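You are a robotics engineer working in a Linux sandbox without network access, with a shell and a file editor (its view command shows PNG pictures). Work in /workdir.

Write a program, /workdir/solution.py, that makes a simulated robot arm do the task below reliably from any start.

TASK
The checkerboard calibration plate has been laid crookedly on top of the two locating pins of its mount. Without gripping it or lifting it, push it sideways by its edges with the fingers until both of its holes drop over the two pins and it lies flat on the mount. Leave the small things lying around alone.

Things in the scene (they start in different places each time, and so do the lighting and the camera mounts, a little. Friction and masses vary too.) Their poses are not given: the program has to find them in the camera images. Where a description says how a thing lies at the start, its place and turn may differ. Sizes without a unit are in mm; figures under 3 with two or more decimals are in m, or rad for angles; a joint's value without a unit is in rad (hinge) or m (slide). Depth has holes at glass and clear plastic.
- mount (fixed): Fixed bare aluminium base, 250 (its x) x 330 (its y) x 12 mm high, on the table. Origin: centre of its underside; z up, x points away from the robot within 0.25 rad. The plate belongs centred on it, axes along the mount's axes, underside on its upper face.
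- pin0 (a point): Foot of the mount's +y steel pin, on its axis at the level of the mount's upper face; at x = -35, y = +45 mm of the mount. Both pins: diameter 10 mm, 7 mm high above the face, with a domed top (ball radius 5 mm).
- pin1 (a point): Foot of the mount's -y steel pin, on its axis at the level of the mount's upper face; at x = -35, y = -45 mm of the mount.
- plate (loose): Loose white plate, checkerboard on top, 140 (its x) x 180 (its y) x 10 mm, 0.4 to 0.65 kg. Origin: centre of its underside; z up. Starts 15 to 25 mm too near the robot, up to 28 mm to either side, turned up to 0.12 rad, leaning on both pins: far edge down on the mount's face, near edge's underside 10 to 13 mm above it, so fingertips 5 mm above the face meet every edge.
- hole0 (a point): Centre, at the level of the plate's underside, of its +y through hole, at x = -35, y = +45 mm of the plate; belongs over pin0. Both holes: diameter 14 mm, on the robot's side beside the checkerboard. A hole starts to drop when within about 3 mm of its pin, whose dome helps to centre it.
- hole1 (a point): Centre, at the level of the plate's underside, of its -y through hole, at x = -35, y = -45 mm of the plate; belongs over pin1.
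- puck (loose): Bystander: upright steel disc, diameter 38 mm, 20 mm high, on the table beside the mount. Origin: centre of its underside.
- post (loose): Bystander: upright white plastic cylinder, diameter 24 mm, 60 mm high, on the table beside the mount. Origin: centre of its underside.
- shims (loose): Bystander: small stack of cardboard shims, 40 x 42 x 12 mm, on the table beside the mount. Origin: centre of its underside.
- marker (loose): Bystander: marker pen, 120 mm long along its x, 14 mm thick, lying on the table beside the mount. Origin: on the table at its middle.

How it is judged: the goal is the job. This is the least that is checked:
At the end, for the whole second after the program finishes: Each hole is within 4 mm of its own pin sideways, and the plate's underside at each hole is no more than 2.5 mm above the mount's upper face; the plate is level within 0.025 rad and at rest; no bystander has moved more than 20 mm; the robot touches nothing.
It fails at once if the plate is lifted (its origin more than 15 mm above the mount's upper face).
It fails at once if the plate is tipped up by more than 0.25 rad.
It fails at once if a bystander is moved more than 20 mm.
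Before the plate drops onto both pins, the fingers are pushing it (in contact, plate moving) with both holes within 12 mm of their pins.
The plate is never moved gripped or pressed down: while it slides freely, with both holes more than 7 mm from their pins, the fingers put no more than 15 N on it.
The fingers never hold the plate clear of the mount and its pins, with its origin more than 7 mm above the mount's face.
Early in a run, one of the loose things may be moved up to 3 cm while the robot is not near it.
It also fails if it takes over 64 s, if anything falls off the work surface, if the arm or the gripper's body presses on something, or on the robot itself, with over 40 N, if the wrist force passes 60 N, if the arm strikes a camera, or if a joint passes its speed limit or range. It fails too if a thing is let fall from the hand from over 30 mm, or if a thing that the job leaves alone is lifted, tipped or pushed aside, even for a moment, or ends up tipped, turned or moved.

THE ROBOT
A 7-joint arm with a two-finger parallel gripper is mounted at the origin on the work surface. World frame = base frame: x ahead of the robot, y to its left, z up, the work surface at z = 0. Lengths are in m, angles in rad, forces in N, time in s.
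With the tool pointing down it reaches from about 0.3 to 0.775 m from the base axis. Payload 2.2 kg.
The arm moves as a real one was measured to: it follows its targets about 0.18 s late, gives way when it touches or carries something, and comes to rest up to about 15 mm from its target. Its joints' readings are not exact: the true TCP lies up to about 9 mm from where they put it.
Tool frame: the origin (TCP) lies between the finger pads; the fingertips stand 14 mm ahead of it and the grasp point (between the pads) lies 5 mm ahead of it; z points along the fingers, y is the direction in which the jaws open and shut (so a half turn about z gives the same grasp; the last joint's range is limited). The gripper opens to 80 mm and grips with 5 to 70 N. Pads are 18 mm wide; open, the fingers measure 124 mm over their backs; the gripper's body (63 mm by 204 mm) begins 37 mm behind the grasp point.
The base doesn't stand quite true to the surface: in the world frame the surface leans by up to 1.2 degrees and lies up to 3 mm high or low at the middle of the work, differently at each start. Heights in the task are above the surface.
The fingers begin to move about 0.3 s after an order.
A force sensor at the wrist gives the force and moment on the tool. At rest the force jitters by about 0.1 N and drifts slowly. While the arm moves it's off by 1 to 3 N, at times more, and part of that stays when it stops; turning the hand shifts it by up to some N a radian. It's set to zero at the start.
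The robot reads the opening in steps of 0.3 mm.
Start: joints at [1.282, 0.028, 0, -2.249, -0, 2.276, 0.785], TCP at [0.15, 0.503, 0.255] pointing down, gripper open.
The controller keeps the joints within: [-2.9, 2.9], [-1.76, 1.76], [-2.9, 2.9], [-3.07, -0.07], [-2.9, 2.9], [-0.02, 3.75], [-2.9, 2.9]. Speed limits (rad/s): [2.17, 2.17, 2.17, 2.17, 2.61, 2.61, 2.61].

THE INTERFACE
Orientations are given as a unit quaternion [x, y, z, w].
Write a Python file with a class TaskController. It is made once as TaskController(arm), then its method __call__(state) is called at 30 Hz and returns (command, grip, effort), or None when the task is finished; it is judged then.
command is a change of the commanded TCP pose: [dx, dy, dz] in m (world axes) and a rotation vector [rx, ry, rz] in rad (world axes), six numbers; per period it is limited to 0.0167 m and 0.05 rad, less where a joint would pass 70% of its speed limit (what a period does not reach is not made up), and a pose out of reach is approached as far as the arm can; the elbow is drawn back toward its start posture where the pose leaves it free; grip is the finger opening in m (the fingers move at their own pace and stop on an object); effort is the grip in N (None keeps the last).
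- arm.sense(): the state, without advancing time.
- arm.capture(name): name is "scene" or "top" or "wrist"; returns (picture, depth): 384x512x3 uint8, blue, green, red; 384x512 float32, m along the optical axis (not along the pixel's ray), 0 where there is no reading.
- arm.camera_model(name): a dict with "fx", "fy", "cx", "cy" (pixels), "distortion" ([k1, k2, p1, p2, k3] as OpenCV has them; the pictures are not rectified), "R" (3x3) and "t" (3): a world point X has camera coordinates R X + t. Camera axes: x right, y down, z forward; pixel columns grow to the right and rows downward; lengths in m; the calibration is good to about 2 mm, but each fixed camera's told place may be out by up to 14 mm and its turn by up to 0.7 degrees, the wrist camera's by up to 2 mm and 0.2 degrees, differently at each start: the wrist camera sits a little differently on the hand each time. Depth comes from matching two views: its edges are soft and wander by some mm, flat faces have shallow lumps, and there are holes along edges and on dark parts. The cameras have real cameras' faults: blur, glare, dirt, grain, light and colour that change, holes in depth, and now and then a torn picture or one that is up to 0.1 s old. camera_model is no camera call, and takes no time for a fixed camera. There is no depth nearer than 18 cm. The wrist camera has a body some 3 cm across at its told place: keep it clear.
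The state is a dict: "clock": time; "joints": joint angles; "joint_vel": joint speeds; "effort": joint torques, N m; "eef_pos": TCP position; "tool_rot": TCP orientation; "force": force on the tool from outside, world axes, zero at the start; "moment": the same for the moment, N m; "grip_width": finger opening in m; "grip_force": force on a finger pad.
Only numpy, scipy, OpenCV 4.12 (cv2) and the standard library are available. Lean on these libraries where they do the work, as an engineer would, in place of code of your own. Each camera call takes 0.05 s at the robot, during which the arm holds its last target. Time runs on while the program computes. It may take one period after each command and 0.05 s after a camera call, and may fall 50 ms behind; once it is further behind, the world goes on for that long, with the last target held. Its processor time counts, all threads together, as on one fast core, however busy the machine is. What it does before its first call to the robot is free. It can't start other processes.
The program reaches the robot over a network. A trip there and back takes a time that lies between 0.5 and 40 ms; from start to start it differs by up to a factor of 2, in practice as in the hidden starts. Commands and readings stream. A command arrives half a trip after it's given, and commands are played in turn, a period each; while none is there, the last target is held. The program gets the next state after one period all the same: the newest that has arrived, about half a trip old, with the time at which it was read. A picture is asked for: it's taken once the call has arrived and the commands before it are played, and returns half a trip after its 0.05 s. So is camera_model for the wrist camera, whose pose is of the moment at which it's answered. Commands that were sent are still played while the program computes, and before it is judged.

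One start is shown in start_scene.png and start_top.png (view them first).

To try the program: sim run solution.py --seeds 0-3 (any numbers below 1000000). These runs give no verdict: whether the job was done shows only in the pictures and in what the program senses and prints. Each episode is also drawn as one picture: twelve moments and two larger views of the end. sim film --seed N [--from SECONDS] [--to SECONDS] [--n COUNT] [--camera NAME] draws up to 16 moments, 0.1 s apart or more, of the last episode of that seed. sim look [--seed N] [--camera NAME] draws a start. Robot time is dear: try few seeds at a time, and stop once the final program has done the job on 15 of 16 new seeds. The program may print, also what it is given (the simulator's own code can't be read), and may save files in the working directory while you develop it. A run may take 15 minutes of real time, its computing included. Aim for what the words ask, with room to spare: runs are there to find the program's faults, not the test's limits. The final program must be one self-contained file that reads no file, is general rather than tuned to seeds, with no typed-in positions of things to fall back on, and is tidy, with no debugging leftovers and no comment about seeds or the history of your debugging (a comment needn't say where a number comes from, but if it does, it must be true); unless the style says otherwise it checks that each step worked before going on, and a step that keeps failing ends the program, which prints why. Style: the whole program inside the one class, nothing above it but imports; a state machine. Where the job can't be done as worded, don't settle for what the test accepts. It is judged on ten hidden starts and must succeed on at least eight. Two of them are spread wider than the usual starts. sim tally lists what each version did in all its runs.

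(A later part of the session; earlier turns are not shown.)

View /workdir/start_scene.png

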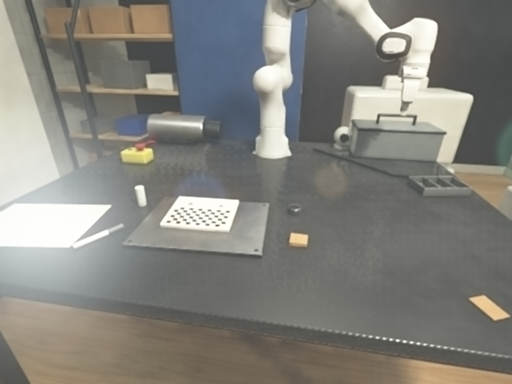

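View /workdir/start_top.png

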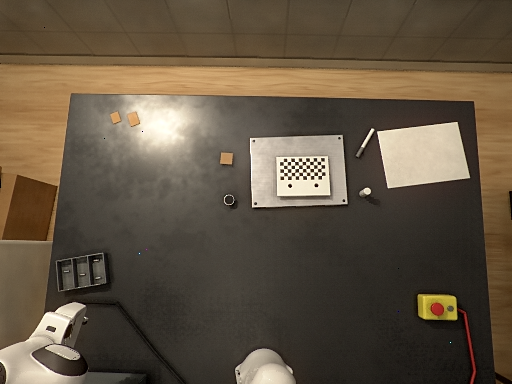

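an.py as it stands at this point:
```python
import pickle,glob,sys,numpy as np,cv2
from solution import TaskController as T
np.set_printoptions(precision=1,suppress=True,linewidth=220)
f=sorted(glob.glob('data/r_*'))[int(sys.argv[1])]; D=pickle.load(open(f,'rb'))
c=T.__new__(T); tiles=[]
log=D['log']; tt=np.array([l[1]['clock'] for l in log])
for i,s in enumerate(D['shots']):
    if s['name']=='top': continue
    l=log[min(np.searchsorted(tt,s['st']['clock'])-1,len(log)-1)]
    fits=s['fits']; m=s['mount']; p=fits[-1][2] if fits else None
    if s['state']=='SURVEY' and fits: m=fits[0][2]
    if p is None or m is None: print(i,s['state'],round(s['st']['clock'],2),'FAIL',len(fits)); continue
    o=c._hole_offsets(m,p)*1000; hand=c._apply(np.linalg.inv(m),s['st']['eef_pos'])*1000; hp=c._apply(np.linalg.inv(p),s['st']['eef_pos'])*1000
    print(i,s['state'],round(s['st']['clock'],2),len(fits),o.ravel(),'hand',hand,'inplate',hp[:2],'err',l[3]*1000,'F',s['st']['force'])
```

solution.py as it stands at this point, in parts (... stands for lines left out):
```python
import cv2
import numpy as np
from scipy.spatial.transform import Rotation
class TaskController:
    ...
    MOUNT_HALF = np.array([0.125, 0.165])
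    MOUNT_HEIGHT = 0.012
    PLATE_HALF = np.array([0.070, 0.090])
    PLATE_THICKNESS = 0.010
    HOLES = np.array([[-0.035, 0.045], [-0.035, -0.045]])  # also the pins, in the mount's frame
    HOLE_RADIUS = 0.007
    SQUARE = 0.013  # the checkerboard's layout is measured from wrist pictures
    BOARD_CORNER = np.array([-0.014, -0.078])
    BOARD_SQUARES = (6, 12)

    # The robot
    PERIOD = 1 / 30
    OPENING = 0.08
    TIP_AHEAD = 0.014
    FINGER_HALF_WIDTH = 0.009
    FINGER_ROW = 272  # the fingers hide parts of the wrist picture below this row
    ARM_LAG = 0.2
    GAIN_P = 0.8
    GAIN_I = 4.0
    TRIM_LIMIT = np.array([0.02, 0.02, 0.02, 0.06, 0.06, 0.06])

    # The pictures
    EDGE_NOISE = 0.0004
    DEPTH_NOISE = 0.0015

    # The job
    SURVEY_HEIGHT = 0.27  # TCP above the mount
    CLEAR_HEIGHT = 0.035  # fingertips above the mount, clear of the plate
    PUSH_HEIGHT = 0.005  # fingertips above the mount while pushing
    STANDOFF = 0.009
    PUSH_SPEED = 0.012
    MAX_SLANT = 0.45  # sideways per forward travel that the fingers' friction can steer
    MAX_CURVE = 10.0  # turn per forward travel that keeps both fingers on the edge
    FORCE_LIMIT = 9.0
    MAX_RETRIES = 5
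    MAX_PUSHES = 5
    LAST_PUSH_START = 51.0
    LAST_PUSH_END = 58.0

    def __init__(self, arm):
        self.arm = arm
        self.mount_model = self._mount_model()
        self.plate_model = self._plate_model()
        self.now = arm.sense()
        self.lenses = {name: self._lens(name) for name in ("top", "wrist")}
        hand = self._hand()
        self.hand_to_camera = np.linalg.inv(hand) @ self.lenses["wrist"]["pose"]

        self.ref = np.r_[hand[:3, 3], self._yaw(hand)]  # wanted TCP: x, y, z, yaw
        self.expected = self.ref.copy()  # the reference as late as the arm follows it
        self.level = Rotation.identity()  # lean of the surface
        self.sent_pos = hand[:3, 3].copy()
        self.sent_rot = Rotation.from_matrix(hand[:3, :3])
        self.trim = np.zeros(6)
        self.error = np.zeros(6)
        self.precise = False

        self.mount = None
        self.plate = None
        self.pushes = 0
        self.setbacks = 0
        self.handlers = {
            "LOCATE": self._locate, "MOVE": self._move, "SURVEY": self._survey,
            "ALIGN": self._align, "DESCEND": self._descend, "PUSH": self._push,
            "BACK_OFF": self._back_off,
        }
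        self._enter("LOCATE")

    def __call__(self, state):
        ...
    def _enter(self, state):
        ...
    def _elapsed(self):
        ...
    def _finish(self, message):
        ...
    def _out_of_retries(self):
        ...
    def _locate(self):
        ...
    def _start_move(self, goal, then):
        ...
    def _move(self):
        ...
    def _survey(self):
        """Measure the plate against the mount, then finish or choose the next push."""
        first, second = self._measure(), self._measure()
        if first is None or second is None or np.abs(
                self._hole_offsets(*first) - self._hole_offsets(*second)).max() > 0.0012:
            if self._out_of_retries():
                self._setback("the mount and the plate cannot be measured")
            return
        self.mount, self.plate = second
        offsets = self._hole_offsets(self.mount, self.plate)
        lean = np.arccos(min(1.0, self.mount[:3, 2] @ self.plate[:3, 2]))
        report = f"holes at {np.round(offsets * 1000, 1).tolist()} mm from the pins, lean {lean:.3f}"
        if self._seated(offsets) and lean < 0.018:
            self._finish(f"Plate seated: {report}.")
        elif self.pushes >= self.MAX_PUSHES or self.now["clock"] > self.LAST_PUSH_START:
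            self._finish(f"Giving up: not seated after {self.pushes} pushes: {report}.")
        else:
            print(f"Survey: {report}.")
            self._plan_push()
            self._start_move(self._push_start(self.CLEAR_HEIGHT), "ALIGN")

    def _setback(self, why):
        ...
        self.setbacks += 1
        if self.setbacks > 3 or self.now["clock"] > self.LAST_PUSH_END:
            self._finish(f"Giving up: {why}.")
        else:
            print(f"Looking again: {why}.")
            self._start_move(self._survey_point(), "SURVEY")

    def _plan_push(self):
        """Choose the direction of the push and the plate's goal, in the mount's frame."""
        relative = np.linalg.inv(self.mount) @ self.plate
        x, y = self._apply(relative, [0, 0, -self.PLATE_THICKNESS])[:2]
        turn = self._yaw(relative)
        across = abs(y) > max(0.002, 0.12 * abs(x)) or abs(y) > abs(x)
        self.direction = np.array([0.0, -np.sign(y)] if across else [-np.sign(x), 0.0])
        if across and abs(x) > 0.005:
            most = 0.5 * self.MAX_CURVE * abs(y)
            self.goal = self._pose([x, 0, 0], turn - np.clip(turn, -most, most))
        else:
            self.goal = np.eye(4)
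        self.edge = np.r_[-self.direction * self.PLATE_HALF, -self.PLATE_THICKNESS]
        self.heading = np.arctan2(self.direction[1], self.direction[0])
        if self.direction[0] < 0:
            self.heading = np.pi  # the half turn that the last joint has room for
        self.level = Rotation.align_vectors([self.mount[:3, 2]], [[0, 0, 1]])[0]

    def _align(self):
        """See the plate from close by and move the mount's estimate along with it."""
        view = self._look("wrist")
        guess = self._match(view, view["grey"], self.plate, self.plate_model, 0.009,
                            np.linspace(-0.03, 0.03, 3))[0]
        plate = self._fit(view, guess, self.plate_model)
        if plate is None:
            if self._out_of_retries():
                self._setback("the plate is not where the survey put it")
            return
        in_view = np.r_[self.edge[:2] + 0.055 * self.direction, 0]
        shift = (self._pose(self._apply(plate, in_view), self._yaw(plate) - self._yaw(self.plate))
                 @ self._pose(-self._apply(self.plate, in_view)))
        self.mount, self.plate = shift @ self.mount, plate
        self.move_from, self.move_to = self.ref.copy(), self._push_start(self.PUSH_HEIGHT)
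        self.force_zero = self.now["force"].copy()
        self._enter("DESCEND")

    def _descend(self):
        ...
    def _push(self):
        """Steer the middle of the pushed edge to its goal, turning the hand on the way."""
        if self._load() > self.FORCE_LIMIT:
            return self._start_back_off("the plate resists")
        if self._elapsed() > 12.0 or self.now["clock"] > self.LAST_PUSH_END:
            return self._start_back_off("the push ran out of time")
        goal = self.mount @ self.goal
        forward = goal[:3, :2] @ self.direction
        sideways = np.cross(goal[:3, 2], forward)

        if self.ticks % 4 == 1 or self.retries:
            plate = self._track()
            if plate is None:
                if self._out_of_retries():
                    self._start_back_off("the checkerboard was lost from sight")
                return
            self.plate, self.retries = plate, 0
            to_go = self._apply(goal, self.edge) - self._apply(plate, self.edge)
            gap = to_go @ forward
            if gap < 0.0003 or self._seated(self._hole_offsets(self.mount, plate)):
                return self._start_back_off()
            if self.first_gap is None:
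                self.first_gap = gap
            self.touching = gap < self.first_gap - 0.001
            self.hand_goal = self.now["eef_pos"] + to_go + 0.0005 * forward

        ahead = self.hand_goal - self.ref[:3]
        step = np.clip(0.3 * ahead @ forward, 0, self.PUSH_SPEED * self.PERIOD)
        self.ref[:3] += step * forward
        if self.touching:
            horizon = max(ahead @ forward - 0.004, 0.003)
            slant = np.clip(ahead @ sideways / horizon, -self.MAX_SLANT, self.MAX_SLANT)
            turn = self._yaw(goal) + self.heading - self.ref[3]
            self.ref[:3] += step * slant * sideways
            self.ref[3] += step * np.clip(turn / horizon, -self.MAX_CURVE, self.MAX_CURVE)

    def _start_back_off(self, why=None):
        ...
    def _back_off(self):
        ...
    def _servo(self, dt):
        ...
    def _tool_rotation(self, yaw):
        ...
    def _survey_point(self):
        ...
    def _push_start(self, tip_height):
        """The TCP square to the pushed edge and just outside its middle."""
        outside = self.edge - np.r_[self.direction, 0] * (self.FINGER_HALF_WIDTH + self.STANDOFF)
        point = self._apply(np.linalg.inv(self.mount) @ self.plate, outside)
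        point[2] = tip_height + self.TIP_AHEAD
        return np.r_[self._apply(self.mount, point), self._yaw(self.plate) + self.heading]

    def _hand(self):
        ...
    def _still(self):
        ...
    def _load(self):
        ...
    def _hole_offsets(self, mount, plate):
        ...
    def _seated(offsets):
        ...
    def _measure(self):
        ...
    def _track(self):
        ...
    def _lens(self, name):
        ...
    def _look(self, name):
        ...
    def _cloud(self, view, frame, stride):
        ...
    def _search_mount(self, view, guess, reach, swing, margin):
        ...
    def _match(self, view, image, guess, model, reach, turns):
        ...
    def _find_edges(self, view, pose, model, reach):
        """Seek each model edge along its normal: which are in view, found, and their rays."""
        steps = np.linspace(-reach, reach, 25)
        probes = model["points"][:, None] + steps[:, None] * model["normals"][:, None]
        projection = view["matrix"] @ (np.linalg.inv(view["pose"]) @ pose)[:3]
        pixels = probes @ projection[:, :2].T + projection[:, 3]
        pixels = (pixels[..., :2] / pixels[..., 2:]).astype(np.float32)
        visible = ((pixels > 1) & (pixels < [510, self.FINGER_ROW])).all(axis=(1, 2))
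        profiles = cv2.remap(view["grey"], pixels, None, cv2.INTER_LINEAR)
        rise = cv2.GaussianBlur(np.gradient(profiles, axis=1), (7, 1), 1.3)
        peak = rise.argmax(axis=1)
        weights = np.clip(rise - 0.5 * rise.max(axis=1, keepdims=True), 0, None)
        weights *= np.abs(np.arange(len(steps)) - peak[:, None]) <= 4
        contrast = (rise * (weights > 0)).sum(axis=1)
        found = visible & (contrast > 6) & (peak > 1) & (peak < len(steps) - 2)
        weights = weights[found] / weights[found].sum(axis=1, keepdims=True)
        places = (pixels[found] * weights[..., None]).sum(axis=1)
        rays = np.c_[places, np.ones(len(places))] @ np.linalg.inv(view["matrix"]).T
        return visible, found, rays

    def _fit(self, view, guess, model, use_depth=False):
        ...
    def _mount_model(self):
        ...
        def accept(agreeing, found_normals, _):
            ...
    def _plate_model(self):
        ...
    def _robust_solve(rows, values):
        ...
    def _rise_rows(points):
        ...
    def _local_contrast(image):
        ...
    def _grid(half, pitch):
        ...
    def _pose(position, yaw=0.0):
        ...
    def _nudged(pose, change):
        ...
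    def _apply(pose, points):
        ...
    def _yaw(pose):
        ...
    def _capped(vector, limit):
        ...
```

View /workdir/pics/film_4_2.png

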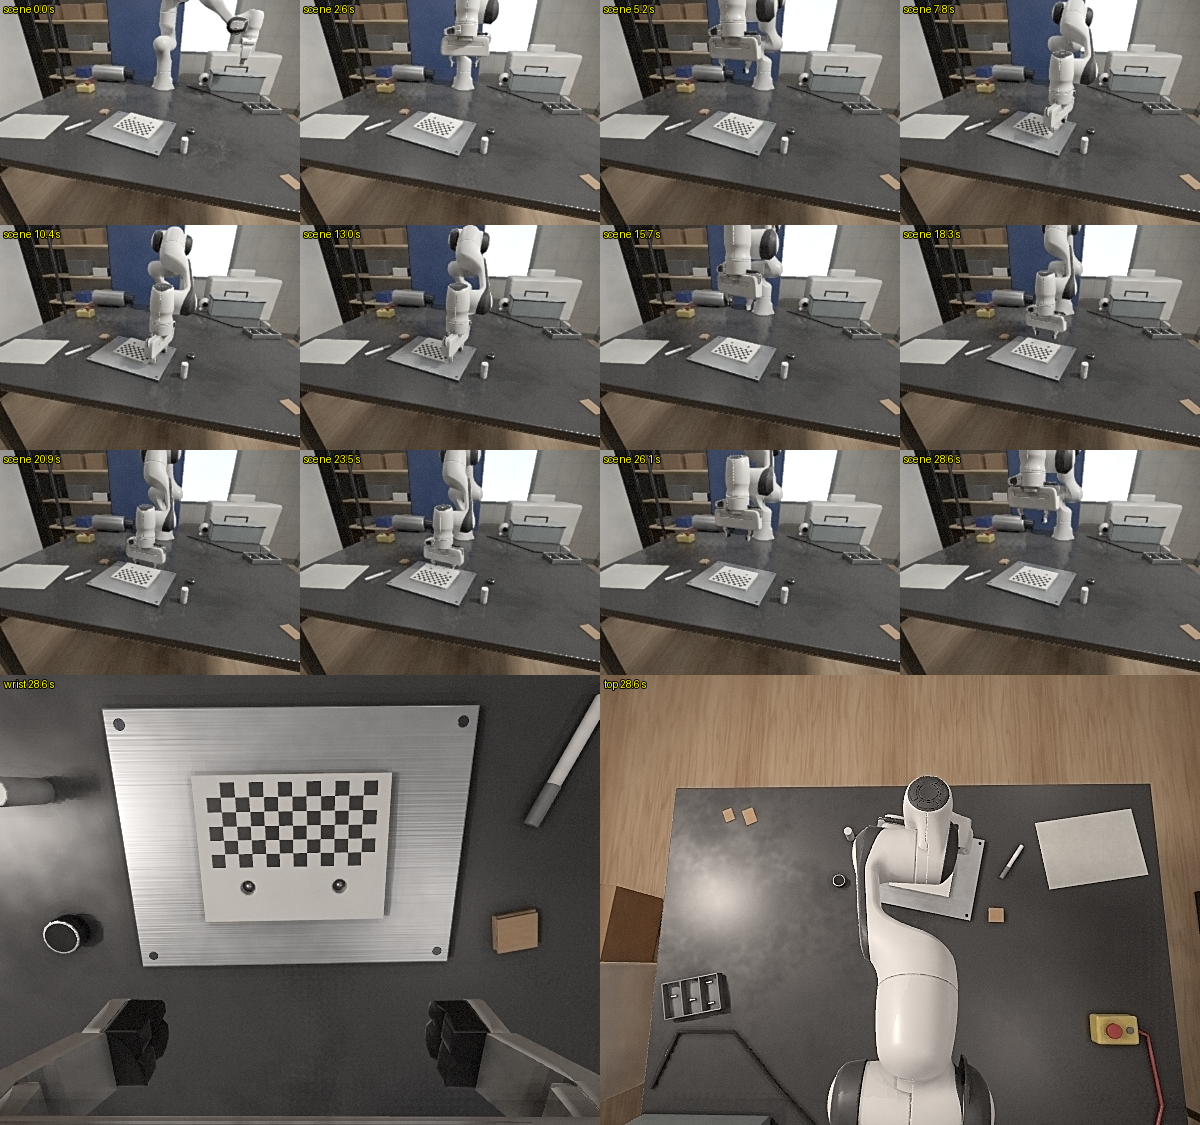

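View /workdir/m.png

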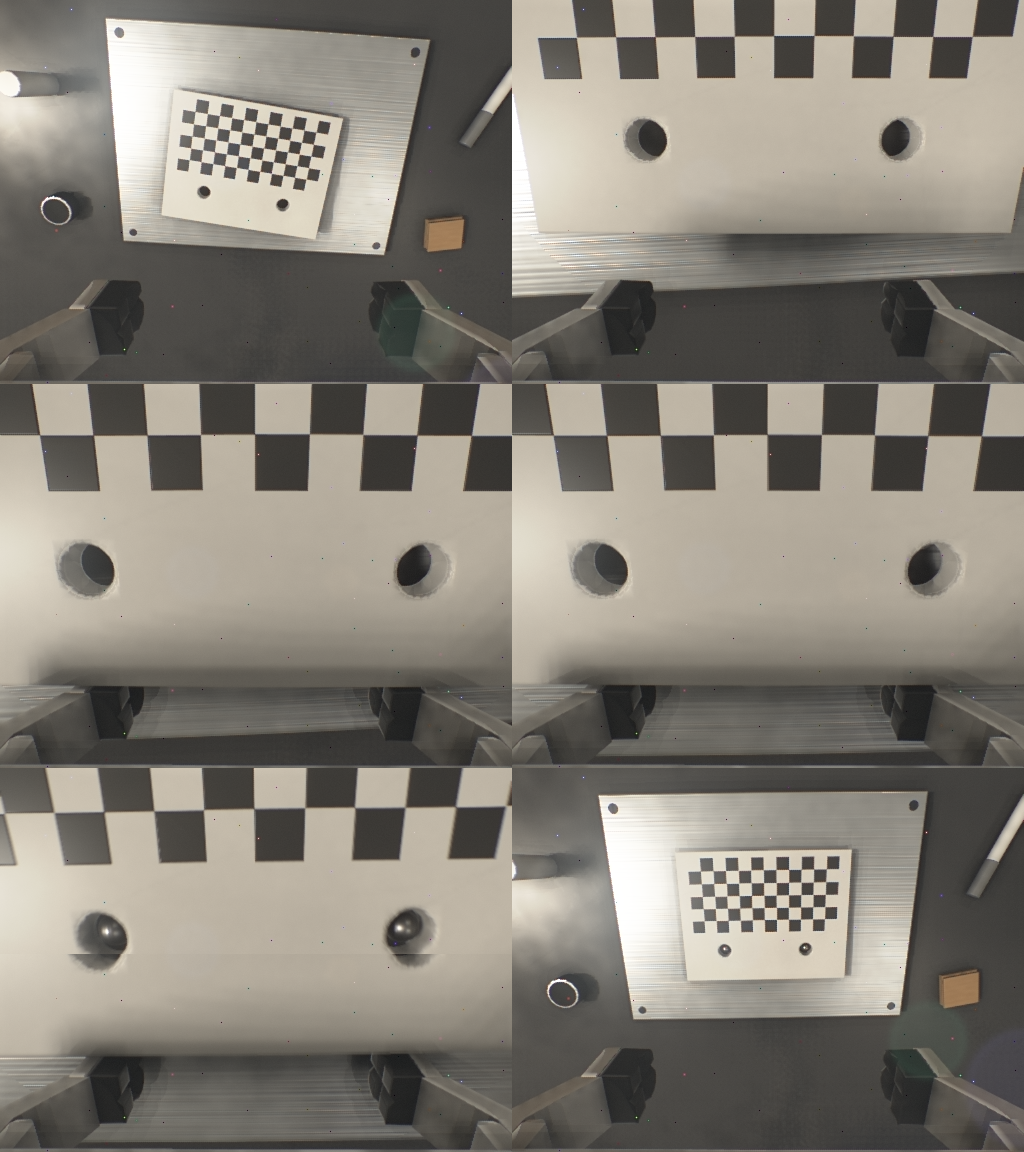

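```bash
cd /workdir; python3 - <<'E'
s=open('solution.py').read()
a=s.index('    def _plan_push'); b=s.index('    def _align')
s=s[:a]+'''    def _plan_push(self, offsets):
        """Choose the direction of the push and the plate's goal, in the mount's frame."""
        relative = np.linalg.inv(self.mount) @ self.plate
        x, y = self._apply(relative, [0, 0, -self.PLATE_THICKNESS])[:2]
        yaw = self._yaw(relative)
        one_caught = any(self._seated(offset[None]) for offset in offsets)
        if one_caught and abs(x) > 0.001:
            across = False  # swing the plate about the caught pin
        else:
            across = abs(y) > min(max(0.002, 0.12 * abs(x)), abs(x))
        travel = abs(y) if across else abs(x)
        self.direction = np.array([0.0, -np.sign(y)] if across else [-np.sign(x), 0.0])
        self.edge = np.r_[-self.direction * self.PLATE_HALF, -self.PLATE_THICKNESS]
        self.heading = np.arctan2(self.direction[1], self.direction[0])
        self.goal = np.eye(4)
        if across and abs(x) > 0.005:
            most = 0.5 * self.MAX_CURVE * travel
            self.goal = self._pose([x, 0, 0], yaw - np.clip(yaw, -most, most))
        # What the hand has no room to turn on the way, it turns before it starts.
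        turn = self._yaw(self.goal) - yaw
        room = self.MAX_CURVE * max(travel - self.DOME_REACH, 0)
        self.early_turn = turn - np.clip(turn, -room, room)
        self.level = Rotation.align_vectors([self.mount[:3, 2]], [[0, 0, 1]])[0]

'''+s[b:]
s=s.replace("self._plan_push()","self._plan_push(offsets)")
s=s.replace("max(ahead @ forward - 0.004, 0.003)","max(ahead @ forward - self.DOME_REACH, 0.003)")
s=s.replace('''    FORCE_LIMIT = 9.0''','''    DOME_REACH = 0.006  # steering should be over when the holes are this near their pins
    FORCE_LIMIT = 9.0''')
s=s.replace("PUSH_HEIGHT = 0.005 ","PUSH_HEIGHT = 0.0055 ").replace("START = 51.0","START = 48.0").replace("END = 58.0","END = 55.5")
s=s.replace('''    FINGER_ROW''','''    FINGER_SPREAD = 0.05  # from the TCP to each open finger's back
    FINGER_ROW''',1).replace("# from the TCP to each open finger's back","# from the TCP to each open fingertip, roughly")
a=s.index('        """The TCP square to'); b=s.index('    def _hand')
s=s[:a]+'''        """The TCP facing the pushed edge from just outside its middle."""
        gap = self.FINGER_HALF_WIDTH + self.STANDOFF + self.FINGER_SPREAD * abs(self.early_turn)
        outside = self.edge - gap * np.r_[self.direction, 0]
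        point = self._apply(np.linalg.inv(self.mount) @ self.plate, outside)
        point[2] = tip_height + self.TIP_AHEAD
        yaw = self._yaw(self.plate) + self.heading + self.early_turn
        return np.r_[self._apply(self.mount, point), yaw]

'''+s[b:]
s=s.replace('''        self.mount = None
        self.plate = None
''','''        self.mount = self.plate = None
        self.move_from = self.move_to = self.move_ticks = self.after_move = None
        self.direction = self.edge = self.heading = self.goal = self.early_turn = None
        self.force_zero = self.first_gap = self.hand_goal = None
        self.touching = False
''')
open('solution.py','w').write(s)
E
cat solution.py dbg_tail.py > dev.py
cat dev.py - > devA.py <<'E'
    def _plan_push(s,o):
        super()._plan_push(o)
        if s.pushes==0:
            rel=np.linalg.inv(s.mount)@s.plate
            s.direction=np.array([1.,0]); s.heading=0; s.edge=np.array([-.07,0,-.01]); s.goal=s._pose([.014,rel[1,3],0],.05); s.early_turn=0
E
cat dev.py - > devB.py <<'E'
    def _plan_push(s,o):
        super()._plan_push(o)
        if s.pushes<2:
            g=s._pose([-.035,.045,0],-.14)@s._pose([.035,-.045,0])
            if s.pushes==0: s.goal=s._pose([-.002-.02,g[1,3],0],-.06)
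            else: s.direction=np.array([1.,0]); s.heading=0; s.edge=np.array([-.07,0,-.01]); s.goal=g
            s.early_turn=0
E
sim run devA.py --seeds 0; python3 an.py -1 | cut -c1-170 | tail -42;  sim run devB.py --seeds 0; python3 an.py -1 | cut -c1-170| tail -30
```

```text
seed 0: ran (46.99 s, 0.28 s of it while the program computed)
  peaks (forces smoothed over 0.04 s; joint_speed as a share of its limit): {'wrist_N': 1.62, 'joint_speed': 0.53}
  printed:
    Survey: holes at [[-19.6, 20.9, 7.9], [-14.7, 21.0, 7.8]] mm from the pins, lean 0.073.
    Survey: holes at [[11.7, 19.1, 5.9], [15.7, 19.2, 5.9]] mm from the pins, lean 0.053.
    Survey: holes at [[13.2, 0.2, 6.0], [13.6, 0.2, 6.1]] mm from the pins, lean 0.057.
    Plate seated: holes at [[0.6, -0.8, -0.4], [0.6, -0.8, -0.3]] mm from the pins, lean 0.006.
    /workdir/data/r_1799219338279.pkl LOCATE@0.0 MOVE@0.1 SURVEY@3.8 MOVE@4.0 ALIGN@6.4 DESCEND@6.5 PUSH@8.0 BACK_OFF@14.0 MOVE@14.9 SURVEY@16.8 MOVE@17.0 ALIGN@20.1 DESCEND@20.2 PUSH@21.6 BACK_OFF@26.4 MOVE@27.3 SURVEY@29.8 MOVE@30.0 ALIGN@34.9 DESCEND@35.0 PUSH@36.4 BACK_OFF@39.5 MOVE@40.5 SURVEY@45.4 DONE@45.6
seed 0 drawn, picture: /workdir/pics/film_5_0.png
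1 run
37 PUSH 21.96 1 [10.8 18.9  5.3 14.8 19.   5.1] hand [  8.2 128.1  19.6] inplate [ -0.4 107.6] err [ 0.6 -0.4  0.1  0.9 -0.1  1.4] F [-0.3 -2.  -0. ]
38 PUSH 22.17 1 [10.8 18.9  5.3 14.8 19.   5. ] hand [  8.3 128.1  19.6] inplate [ -0.3 107.7] err [ 0.2 -1.6 -0.   0.5  0.2  1.8] F [-0.7 -2.3  0.1]
39 PUSH 22.38 1 [11.  18.6  5.3 15.  18.7  5. ] hand [  8.7 127.7  19.6] inplate [ -0.2 107.6] err [-0.4 -2.4 -0.1  0.3  0.4  2.9] F [-0.6 -1.9 -0.1]
40 PUSH 22.6 1 [11.2 18.4  5.3 15.2 18.4  5.1] hand [ 10.3 125.2  19.7] inplate [  1.1 105.3] err [-1.7 -1.  -0.2  0.3  0.4  7.6] F [-0.9 -2.3  0.1]
41 PUSH 22.81 1 [11.  18.9  4.8 14.9 18.9  4.6] hand [ 11.1 123.9  19.5] inplate [  2.  103.4] err [-2.5 -1.  -0.   0.3  0.6  9.9] F [-0.6 -2.4 -0.1]
42 PUSH 23.02 1 [10.8 18.5  4.9 14.9 18.6  4.7] hand [ 10.  122.6  18. ] inplate [  1.3 102.4] err [-1.6 -1.6  1.5  1.1  0.6  8.8] F [-0.8 -2.2  0.3]
43 PUSH 23.23 1 [11.4 18.3  5.2 15.5 18.4  5. ] hand [ 10.3 120.   16.9] inplate [  0.9 100.1] err [-1.6 -0.6  2.6  1.8  0.4  5. ] F [-1.1 -1.9  0. ]
44 PUSH 23.44 1 [11.1 18.5  5.7 15.2 18.6  5.4] hand [ 11.1 117.8  17.5] inplate [ 1.8 97.6] err [-2.2  0.3  2.   1.6  0.6  3.9] F [-0.  -1.3 -0.9]
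45 PUSH 23.66 1 [10.9 18.5  5.5 15.  18.6  5.3] hand [ 10.3 117.2  18.5] inplate [ 1.2 97.1] err [-1.7 -1.   1.   0.9  2.1  1.3] F [ 0.1 -1.7 -0.9]
46 PUSH 23.87 1 [10.3 16.9  5.6 14.7 17.   5.4] hand [  9.4 115.8  18.5] inplate [ 1.1 97.2] err [-0.9 -1.4  0.9  1.2  1.6 -0.5] F [ 0.1 -1.3 -0.8]
47 PUSH 24.07 1 [10.1 14.3  5.6 14.1 14.3  5.3] hand [  9.5 112.9  18.7] inplate [ 1.1 97.1] err [-0.3 -0.2  0.8  1.2 -0.1 -1. ] F [ 0.2 -1.1 -1.8]
48 PUSH 24.28 1 [10.3 12.5  5.5 13.8 12.5  5.2] hand [ 10.  110.9  18.8] inplate [ 1.1 97.1] err [-0.2  0.2  0.7 -0.2 -0.8 -0.5] F [ 0.4 -1.4 -0.8]
49 PUSH 24.5 1 [10.5 11.8  5.5 13.6 11.8  5.2] hand [ 10.3 110.1  19. ] inplate [ 1.  97.1] err [-0.1 -0.7  0.5 -1.6 -0.6 -3.2] F [-0.2 -1.7 -0.9]
50 PUSH 24.72 1 [10.8 10.3  5.5 13.4 10.4  5.3] hand [ 10.9 108.5  19.1] inplate [ 1.  97.1] err [ 0.  -0.7  0.4 -3.  -1.  -4.7] F [-0.8 -1.4 -1.1]
51 PUSH 24.93 1 [11.2  8.5  5.5 13.4  8.5  5.3] hand [ 11.7 106.4  19.1] inplate [ 1.  97.1] err [ 0.1 -0.2  0.4 -3.6 -1.4 -6. ] F [-0.5 -1.2 -1. ]
52 PUSH 25.13 1 [11.8  6.8  5.5 13.6  6.8  5.4] hand [ 12.5 104.5  19.2] inplate [ 1.  97.1] err [ 0.1  0.1  0.3 -3.1 -1.2 -6.7] F [-0.2 -1.4 -1.2]
53 PUSH 25.34 1 [12.4  5.2  5.5 13.8  5.2  5.3] hand [ 13.3 102.8  19.4] inplate [ 1.  97.1] err [-0.   0.2  0.1 -2.6 -0.9 -6.3] F [-0.7 -1.3 -1.1]
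54 PUSH 25.56 1 [13.   3.7  5.5 14.   3.7  5.3] hand [ 14.1 101.2  19.4] inplate [ 1.  97.1] err [-0.1  0.3  0.1 -1.8 -0.6 -5.3] F [-0.5 -1.2 -1.1]
55 PUSH 25.77 1 [13.3  2.3  5.4 14.1  2.3  5.3] hand [14.5 99.7 19.4] inplate [ 0.9 97.1] err [-0.1  0.2  0.1 -0.9 -0.2 -4.3] F [-0.2 -1.1 -0.5]
56 PUSH 25.98 1 [13.5  1.1  5.5 14.1  1.1  5.3] hand [14.8 98.4 19.5] inplate [ 0.9 97.1] err [-0.1  0.1  0.  -0.2  0.2 -3. ] F [-0.2 -1.3 -0.4]
57 PUSH 26.19 1 [13.6  0.1  5.5 14.1  0.1  5.3] hand [14.9 97.4 19.7] inplate [ 0.9 97.1] err [ 0.   0.1 -0.2  0.2  0.3 -1.9] F [-0.3 -1.5 -1. ]
58 PUSH 26.4 1 [13.6  0.   5.4 14.   0.   5.2] hand [14.9 97.2 19.7] inplate [ 0.8 97.1] err [ 0.   0.   0.   0.1  0.3 -1.6] F [-0.2 -1.6 -0.7]
59 SURVEY 29.92 2 [13.3  0.2  6.  13.6  0.2  6. ] hand [  0.2  10.1 265. ] inplate [-27.5   9.8] err [-6.1 -4.4  3.7 -7.7  3.  19.9] F [ 1.  -1.1 -0.1]
60 SURVEY 29.99 2 [13.2  0.2  6.  13.6  0.2  6.1] hand [  0.1  10.1 265. ] inplate [-28.    9.6] err [-6.1 -4.4  3.7 -7.7  3.  19.9] F [ 1.  -1.  -0.2]
61 ALIGN 35.03 1 [16.6  3.7  3.5 16.9  3.7  4.4] hand [102.1   0.1  46.6] inplate [83.3 -4.4] err [-0.7  0.7  2.4  0.3 -1.1  0. ] F [-1.6 -0.9 -0.5]
62 PUSH 36.54 1 [12.3  1.   5.4 12.9  1.   6.1] hand [105.2  -0.1  19.8] inplate [91.7 -2.1] err [-3.6  1.8  0.2 -0.8  5.9  0.8] F [-1.8 -1.  -0.4]
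63 PUSH 36.75 1 [11.7  2.   5.3 12.4  2.   6. ] hand [104.3   2.   19.5] inplate [91.3 -1.1] err [-4.  -0.3  0.2 -0.7  5.4 -0.7] F [-1.9 -1.  -0.2]
64 PUSH 36.97 1 [11.5  0.9  5.  12.   0.9  5.8] hand [101.7   3.3  17.8] inplate [89.1  1.5] err [-3.  -2.   1.7 -0.4  1.1 -1.4] F [-1.5 -0.6  0. ]
65 PUSH 37.18 1 [11.5 -0.4  4.9 12.1 -0.4  5.7] hand [100.3   0.4  16.1] inplate [87.7 -0. ] err [-2.2  0.8  3.5  0.7 -3.8  0.9] F [-1.5 -1.2  0.1]
66 PUSH 37.4 1 [11.5  1.6  6.2 12.2  1.6  6.9] hand [98.4  0.9 18.1] inplate [85.8 -1.6] err [-2.   0.2  1.4 -0.5 -4.   0. ] F [-1.2 -1.1  0.1]
67 PUSH 37.61 1 [11.5  0.9  5.5 12.1  0.9  6.2] hand [95.4  2.2 19.8] inplate [82.7  0.4] err [-0.9 -1.4 -0.3 -0.2 -2.1 -2. ] F [-1.6 -1.1 -0.2]
68 PUSH 37.82 1 [12.   0.5  5.1 12.5  0.5  5.8] hand [93.5  0.4 18.3] inplate [80.4 -0.9] err [-0.1  0.2  1.2  0.5 -2.3  0.5] F [-1.7 -0.9 -0. ]
69 PUSH 38.02 1 [11.8  1.1  5.8 12.5  1.1  6.4] hand [92.5 -0.1 18.2] inplate [79.5 -2.1] err [-0.5  0.8  1.4 -0.2 -1.6  1. ] F [-2.  -0.8  0.1]
70 PUSH 38.24 1 [11.5  1.1  5.9 12.2  1.1  6.6] hand [90.2  1.7 20. ] inplate [77.5 -0.3] err [-0.4 -1.  -0.5 -0.2 -0.7 -1.2] F [-1.  -1.7  0.1]
71 PUSH 38.46 1 [11.8  0.8  5.4 12.3  0.8  6. ] hand [89.7  1.4 19.9] inplate [76.8 -0.1] err [-1.3 -0.4 -0.5 -0.3  3.5  0.2] F [ 0.2 -0.8  0.5]
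72 PUSH 38.67 1 [10.8  0.4  5.7 11.   0.4  6.4] hand [88.6  0.6 19.9] inplate [76.7 -0.1] err [-1.6  0.4 -0.4 -0.4  2.5  1.6] F [-0.1 -0.8  0. ]
73 PUSH 38.88 1 [ 8.4 -0.1  5.7  8.7 -0.1  6.4] hand [86.2  0.4 19.9] inplate [76.7 -0.1] err [-0.8  0.3 -0.4  0.5  1.3 -0.2] F [-0.1 -1.2  0.4]
74 PUSH 39.08 1 [ 6.3 -0.2  5.9  6.6 -0.2  6.6] hand [84.1  0.2 19.9] inplate [76.7 -0.1] err [-0.3  0.3 -0.4  0.2  1.1 -0.2] F [-0.2 -0.8  0.7]
75 PUSH 39.3 1 [ 3.2 -0.3  5.5  3.4 -0.3  6.2] hand [81.2  0.1 19.5] inplate [76.9 -0. ] err [ 1.  -0.1  0.1 -0.2 -2.9 -0.5] F [-1.7 -1.   0. ]
76 PUSH 39.52 1 [-0.3 -0.4 -0.6 -0.1 -0.3  0.1] hand [78.5  0.3 18. ] inplate [78.8  0.2] err [ 0.   0.   0.  -0.1 -3.9 -1.8] F [-2.  -0.7 -0.2]
77 SURVEY 45.49 2 [ 0.6 -0.7 -0.3  0.6 -0.7 -0.2] hand [  9.8   8.4 262.5] inplate [10.1  8.8] err [ -7.7  -3.    5.9  -8.5   4.9 -15.1] F [ 1.2 -1.7 -0. ]
78 SURVEY 45.57 2 [ 0.6 -0.8 -0.4  0.6 -0.8 -0.3] hand [  9.8   8.1 262.5] inplate [10.7  8.9] err [ -7.7  -3.    5.9  -8.5   4.9 -15.1] F [ 0.7 -1.7 -0.1]
seed 0: ran (50.54 s, 0.76 s of it while the program computed)
  peaks (forces smoothed over 0.04 s; joint_speed as a share of its limit): {'wrist_N': 1.6, 'joint_speed': 0.54}
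  printed:
    Survey: holes at [[-19.6, 21.0, 8.0], [-14.7, 21.1, 7.9]] mm from the pins, lean 0.075.
    Survey: holes at [[-19.7, -2.7, 8.3], [-22.6, -2.7, 8.3]] mm from the pins, lean 0.076.
    Survey: holes at [[-2.2, -4.8, 6.3], [-11.6, -4.3, 7.3]] mm from the pins, lean 0.058.
    Survey: holes at [[-3.0, 1.6, 4.1], [-10.4, 1.9, 6.8]] mm from the pins, lean 0.039.
    Plate seated: holes at [[1.2, 0.0, -0.1], [-1.5, 0.1, -0.1]] mm from the pins, lean 0.002.
    /workdir/data/r_1799219402892.pkl LOCATE@0.0 MOVE@0.1 SURVEY@3.8 MOVE@4.0 ALIGN@7.2 DESCEND@7.3 PUSH@8.7 BACK_OFF@14.1 MOVE@15.0 SURVEY@18.1 MOVE@18.4 ALIGN@20.4 DESCEND@20.6 PUSH@22.0 BACK_OFF@25.7 MOVE@26.6 SURVEY@28.5 MOVE@28.7 ALIGN@31.5 DESCEND@31.6 PUSH@33.0 BACK_OFF@36.3 MOVE@37.2 SURVEY@39.6 MOVE@39.9 ALIGN@41.9 DESCEND@42.0 PUSH@43.5 BACK_OFF@46.1 MOVE@47.0 SURVEY@48.9 DONE@49.1
seed 0 drawn, picture: /workdir/pics/film_6_0.png
1 run
58 PUSH 33.93 1 [ -2.5  -4.    5.5 -11.9  -3.5   7. ] hand [ -17.7 -112.3   18.6] inplate [   0.  -105.6] err [-0.3  0.6  0.9  1.4  1.7 -9.8] F [-0.2 -0.2  0.1]
59 PUSH 34.15 1 [ -2.7  -3.9   5.2 -12.   -3.3   7.1] hand [ -18.1 -110.8   18.6] inplate [  -0.3 -104.3] err [  0.1   0.5   0.9   1.8   1.7 -12.9] F [0.4 0.  0.2]
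60 PUSH 34.37 1 [ -2.5  -4.    5.4 -12.   -3.4   7.2] hand [ -18.4 -109.3   18.5] inplate [  -0.8 -102.8] err [  0.5   0.5   1.    2.2   1.6 -14.9] F [ 0.3 -0.3  0.3]
61 PUSH 34.58 1 [ -2.4  -3.9   5.4 -12.   -3.3   7.2] hand [ -18.7 -108.    18.5] inplate [  -1.2 -101.6] err [  1.    0.6   1.    2.4   1.5 -10.2] F [-0.1 -0.4  0.2]
62 PUSH 34.78 1 [ -2.4  -3.6   5.2 -11.9  -3.1   7.1] hand [ -18.8 -106.1   18.7] inplate [  -1.6 -100. ] err [ 1.1  0.2  0.8  2.1  2.1 -7. ] F [0.3 0.2 0.1]
63 PUSH 34.99 1 [ -2.7  -4.    5.3 -11.9  -3.5   7.2] hand [ -18.2 -104.8   19.2] inplate [ -1.3 -98.3] err [ 0.7  0.7  0.3  1.6  3.5 -4.1] F [-0.  -0.4 -0.7]
64 PUSH 35.21 1 [ -2.6  -3.4   5.4 -11.7  -2.9   7.4] hand [ -17.9 -103.9   19.6] inplate [ -1.3 -98.1] err [ 0.7  1.4 -0.   1.5  2.5 -1.8] F [-0.2 -0.9 -0. ]
65 PUSH 35.42 1 [ -3.3  -1.6   4.6 -11.4  -1.2   7.1] hand [ -17.1 -101.3   20.4] inplate [ -1.4 -97.5] err [-0.2  0.6 -0.9  1.3  3.2 -0.8] F [ 0.1 -1.7  0.1]
66 PUSH 35.64 1 [ -4.1  -0.4   4.1 -11.6  -0.    7. ] hand [-17.  -99.6  20.6] inplate [ -1.4 -97.3] err [ 0.1  0.4 -1.1  1.   2.8  2.7] F [ 0.4 -1.4  0.2]
67 PUSH 35.85 1 [ -4.4   0.6   4.  -11.7   0.9   6.9] hand [-17.  -98.5  20.9] inplate [ -1.4 -97.3] err [ 0.7  0.6 -1.4  0.9  0.9  5.3] F [-0.5 -1.2  0.1]
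68 PUSH 36.06 1 [ -4.3   2.1   3.7 -11.5   2.4   6.7] hand [-16.6 -96.9  21.2] inplate [ -1.4 -97.3] err [ 0.5 -0.  -1.7  0.9  0.9  5.3] F [-0.1 -1.   0.6]
69 PUSH 36.27 1 [ -4.3   2.5   3.7 -11.3   2.8   6.6] hand [-16.4 -96.6  20.7] inplate [ -1.4 -97.3] err [0.  0.  0.  0.8 0.4 6.2] F [-0.4 -1.   1. ]
70 SURVEY 39.72 2 [ -3.    1.6   4.  -10.4   2.    6.9] hand [  5.8  -3.2 263.1] inplate [ 6.6 -9.2] err [ -0.3  -0.6   5.6  -5.8   8.7 -15.5] F [ 0.9 -1.3  0.1]
71 SURVEY 39.87 2 [ -3.    1.6   4.1 -10.4   1.9   6.8] hand [  5.8  -3.4 263. ] inplate [ 6.2 -9. ] err [ -0.3  -0.6   5.6  -5.8   8.7 -15.5] F [ 0.9 -1.3  0.1]
72 ALIGN 42.05 1 [ -4.9  -1.3   3.5 -12.2  -1.    6.1] hand [-96.2   7.8  48.8] inplate [-88.9   3.4] err [-2.2 -0.8  0.6 -0.9  1.3  0.5] F [ 1.1 -1.3 -0.2]
73 PUSH 43.56 1 [ -2.6   1.    3.7 -10.    1.3   6.5] hand [-95.6   8.   20.2] inplate [-89.8   1.9] err [-2.8 -0.8 -0.3 -0.6  8.1  4.9] F [ 1.  -1.1 -0. ]
74 PUSH 43.77 1 [ -2.8   1.2   3.7 -10.2   1.6   6.3] hand [-95.6   7.5  19.9] inplate [-89.6   1.2] err [-2.  -0.5 -0.2 -0.4  7.3  5.9] F [ 0.7 -1.5  0.1]
75 PUSH 43.98 1 [ -2.8   1.    3.7 -10.2   1.4   6.5] hand [-95.8   7.   19.5] inplate [-89.8   0.9] err [-0.6 -0.4  0.1 -0.1  5.9  6.6] F [ 1.2 -1.5  0. ]
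76 PUSH 44.2 1 [ -2.6   0.9   3.5 -10.    1.2   6.7] hand [-95.6   5.8  19.3] inplate [-89.7  -0.2] err [1.  0.4 0.2 0.4 3.6 8.8] F [ 0.9 -1.3 -0.1]
77 PUSH 44.41 1 [-2.3  1.4  4.  -9.6  1.8  6.7] hand [-94.7   5.5  19.7] inplate [-89.   -0.9] err [ 1.6  0.6 -0.2  0.5  2.9  6.9] F [ 0.3 -1.4 -0.5]
78 PUSH 44.62 1 [-2.1  1.5  3.9 -9.6  1.8  6.5] hand [-92.1   6.2  20.8] inplate [-86.6  -0.2] err [ 0.4  0.1 -1.3  0.3  2.6  3.8] F [ 1.  -1.6  0.2]
79 PUSH 44.83 1 [ -2.5   1.3   3.4 -10.    1.7   6. ] hand [-90.3   6.1  19.8] inplate [-84.4   0.1] err [ 0.2  0.3 -0.3  0.4  1.8  3.1] F [ 0.6 -1.2 -0.2]
80 PUSH 45.04 1 [-2.3  1.6  3.6 -9.8  1.9  6.4] hand [-88.9   6.   18.9] inplate [-83.2  -0.1] err [0.4 0.3 0.7 0.5 0.6 2. ] F [ 1.1 -1.5 -0.2]
81 PUSH 45.26 1 [-2.5  1.6  4.  -9.9  1.9  6.6] hand [-86.8   6.5  19.8] inplate [-81.1   0.6] err [-0.2 -0.  -0.3  0.2  0.8  1.4] F [ 0.5 -1.5 -0.5]
82 PUSH 45.47 1 [-2.5  1.3  3.2 -9.8  1.7  6.1] hand [-86.4   6.3  19.4] inplate [-80.6   0.6] err [ 1.  -0.1  0.1  0.4 -1.1  1.5] F [-0.  -1.6 -0.5]
83 PUSH 45.67 1 [-1.6  1.   1.8 -8.4  1.4  5.9] hand [-85.1   5.9  18.6] inplate [-80.1   0.6] err [ 1.4  0.1  0.9  0.6 -2.1  1.7] F [-0.5 -1.5 -0.1]
84 PUSH 45.88 1 [ 1.2  1.   1.7 -3.5  1.2  5.1] hand [-81.    6.5  19.9] inplate [-79.7   2.4] err [-1.2 -0.  -0.4 -0.4  2.5  0.3] F [ 0.8 -1.6 -0.1]
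85 PUSH 46.1 1 [ 1.2 -0.2 -1.  -1.6 -0.2 -1.1] hand [-79.3   5.7  20.4] inplate [-78.9   4.6] err [ 0.   0.   0.  -0.2  1.6 -0.9] F [ 0.5 -1.6  0.1]
86 SURVEY 48.98 2 [ 1.2  0.  -0.  -1.5  0.1 -0. ] hand [ -5.3   1.9 267.3] inplate [-4.5  2.7] err [ 1.9 -4.9  1.2 -9.3 10.2 18.8] F [ 1.2 -1.3 -0.2]
87 SURVEY 49.12 2 [ 1.2  0.  -0.1 -1.5  0.1 -0.1] hand [ -5.2   1.8 267.4] inplate [-4.6  2.8] err [ 1.9 -4.9  1.2 -9.3 10.2 18.8] F [ 1.  -1.2  0.2]
```

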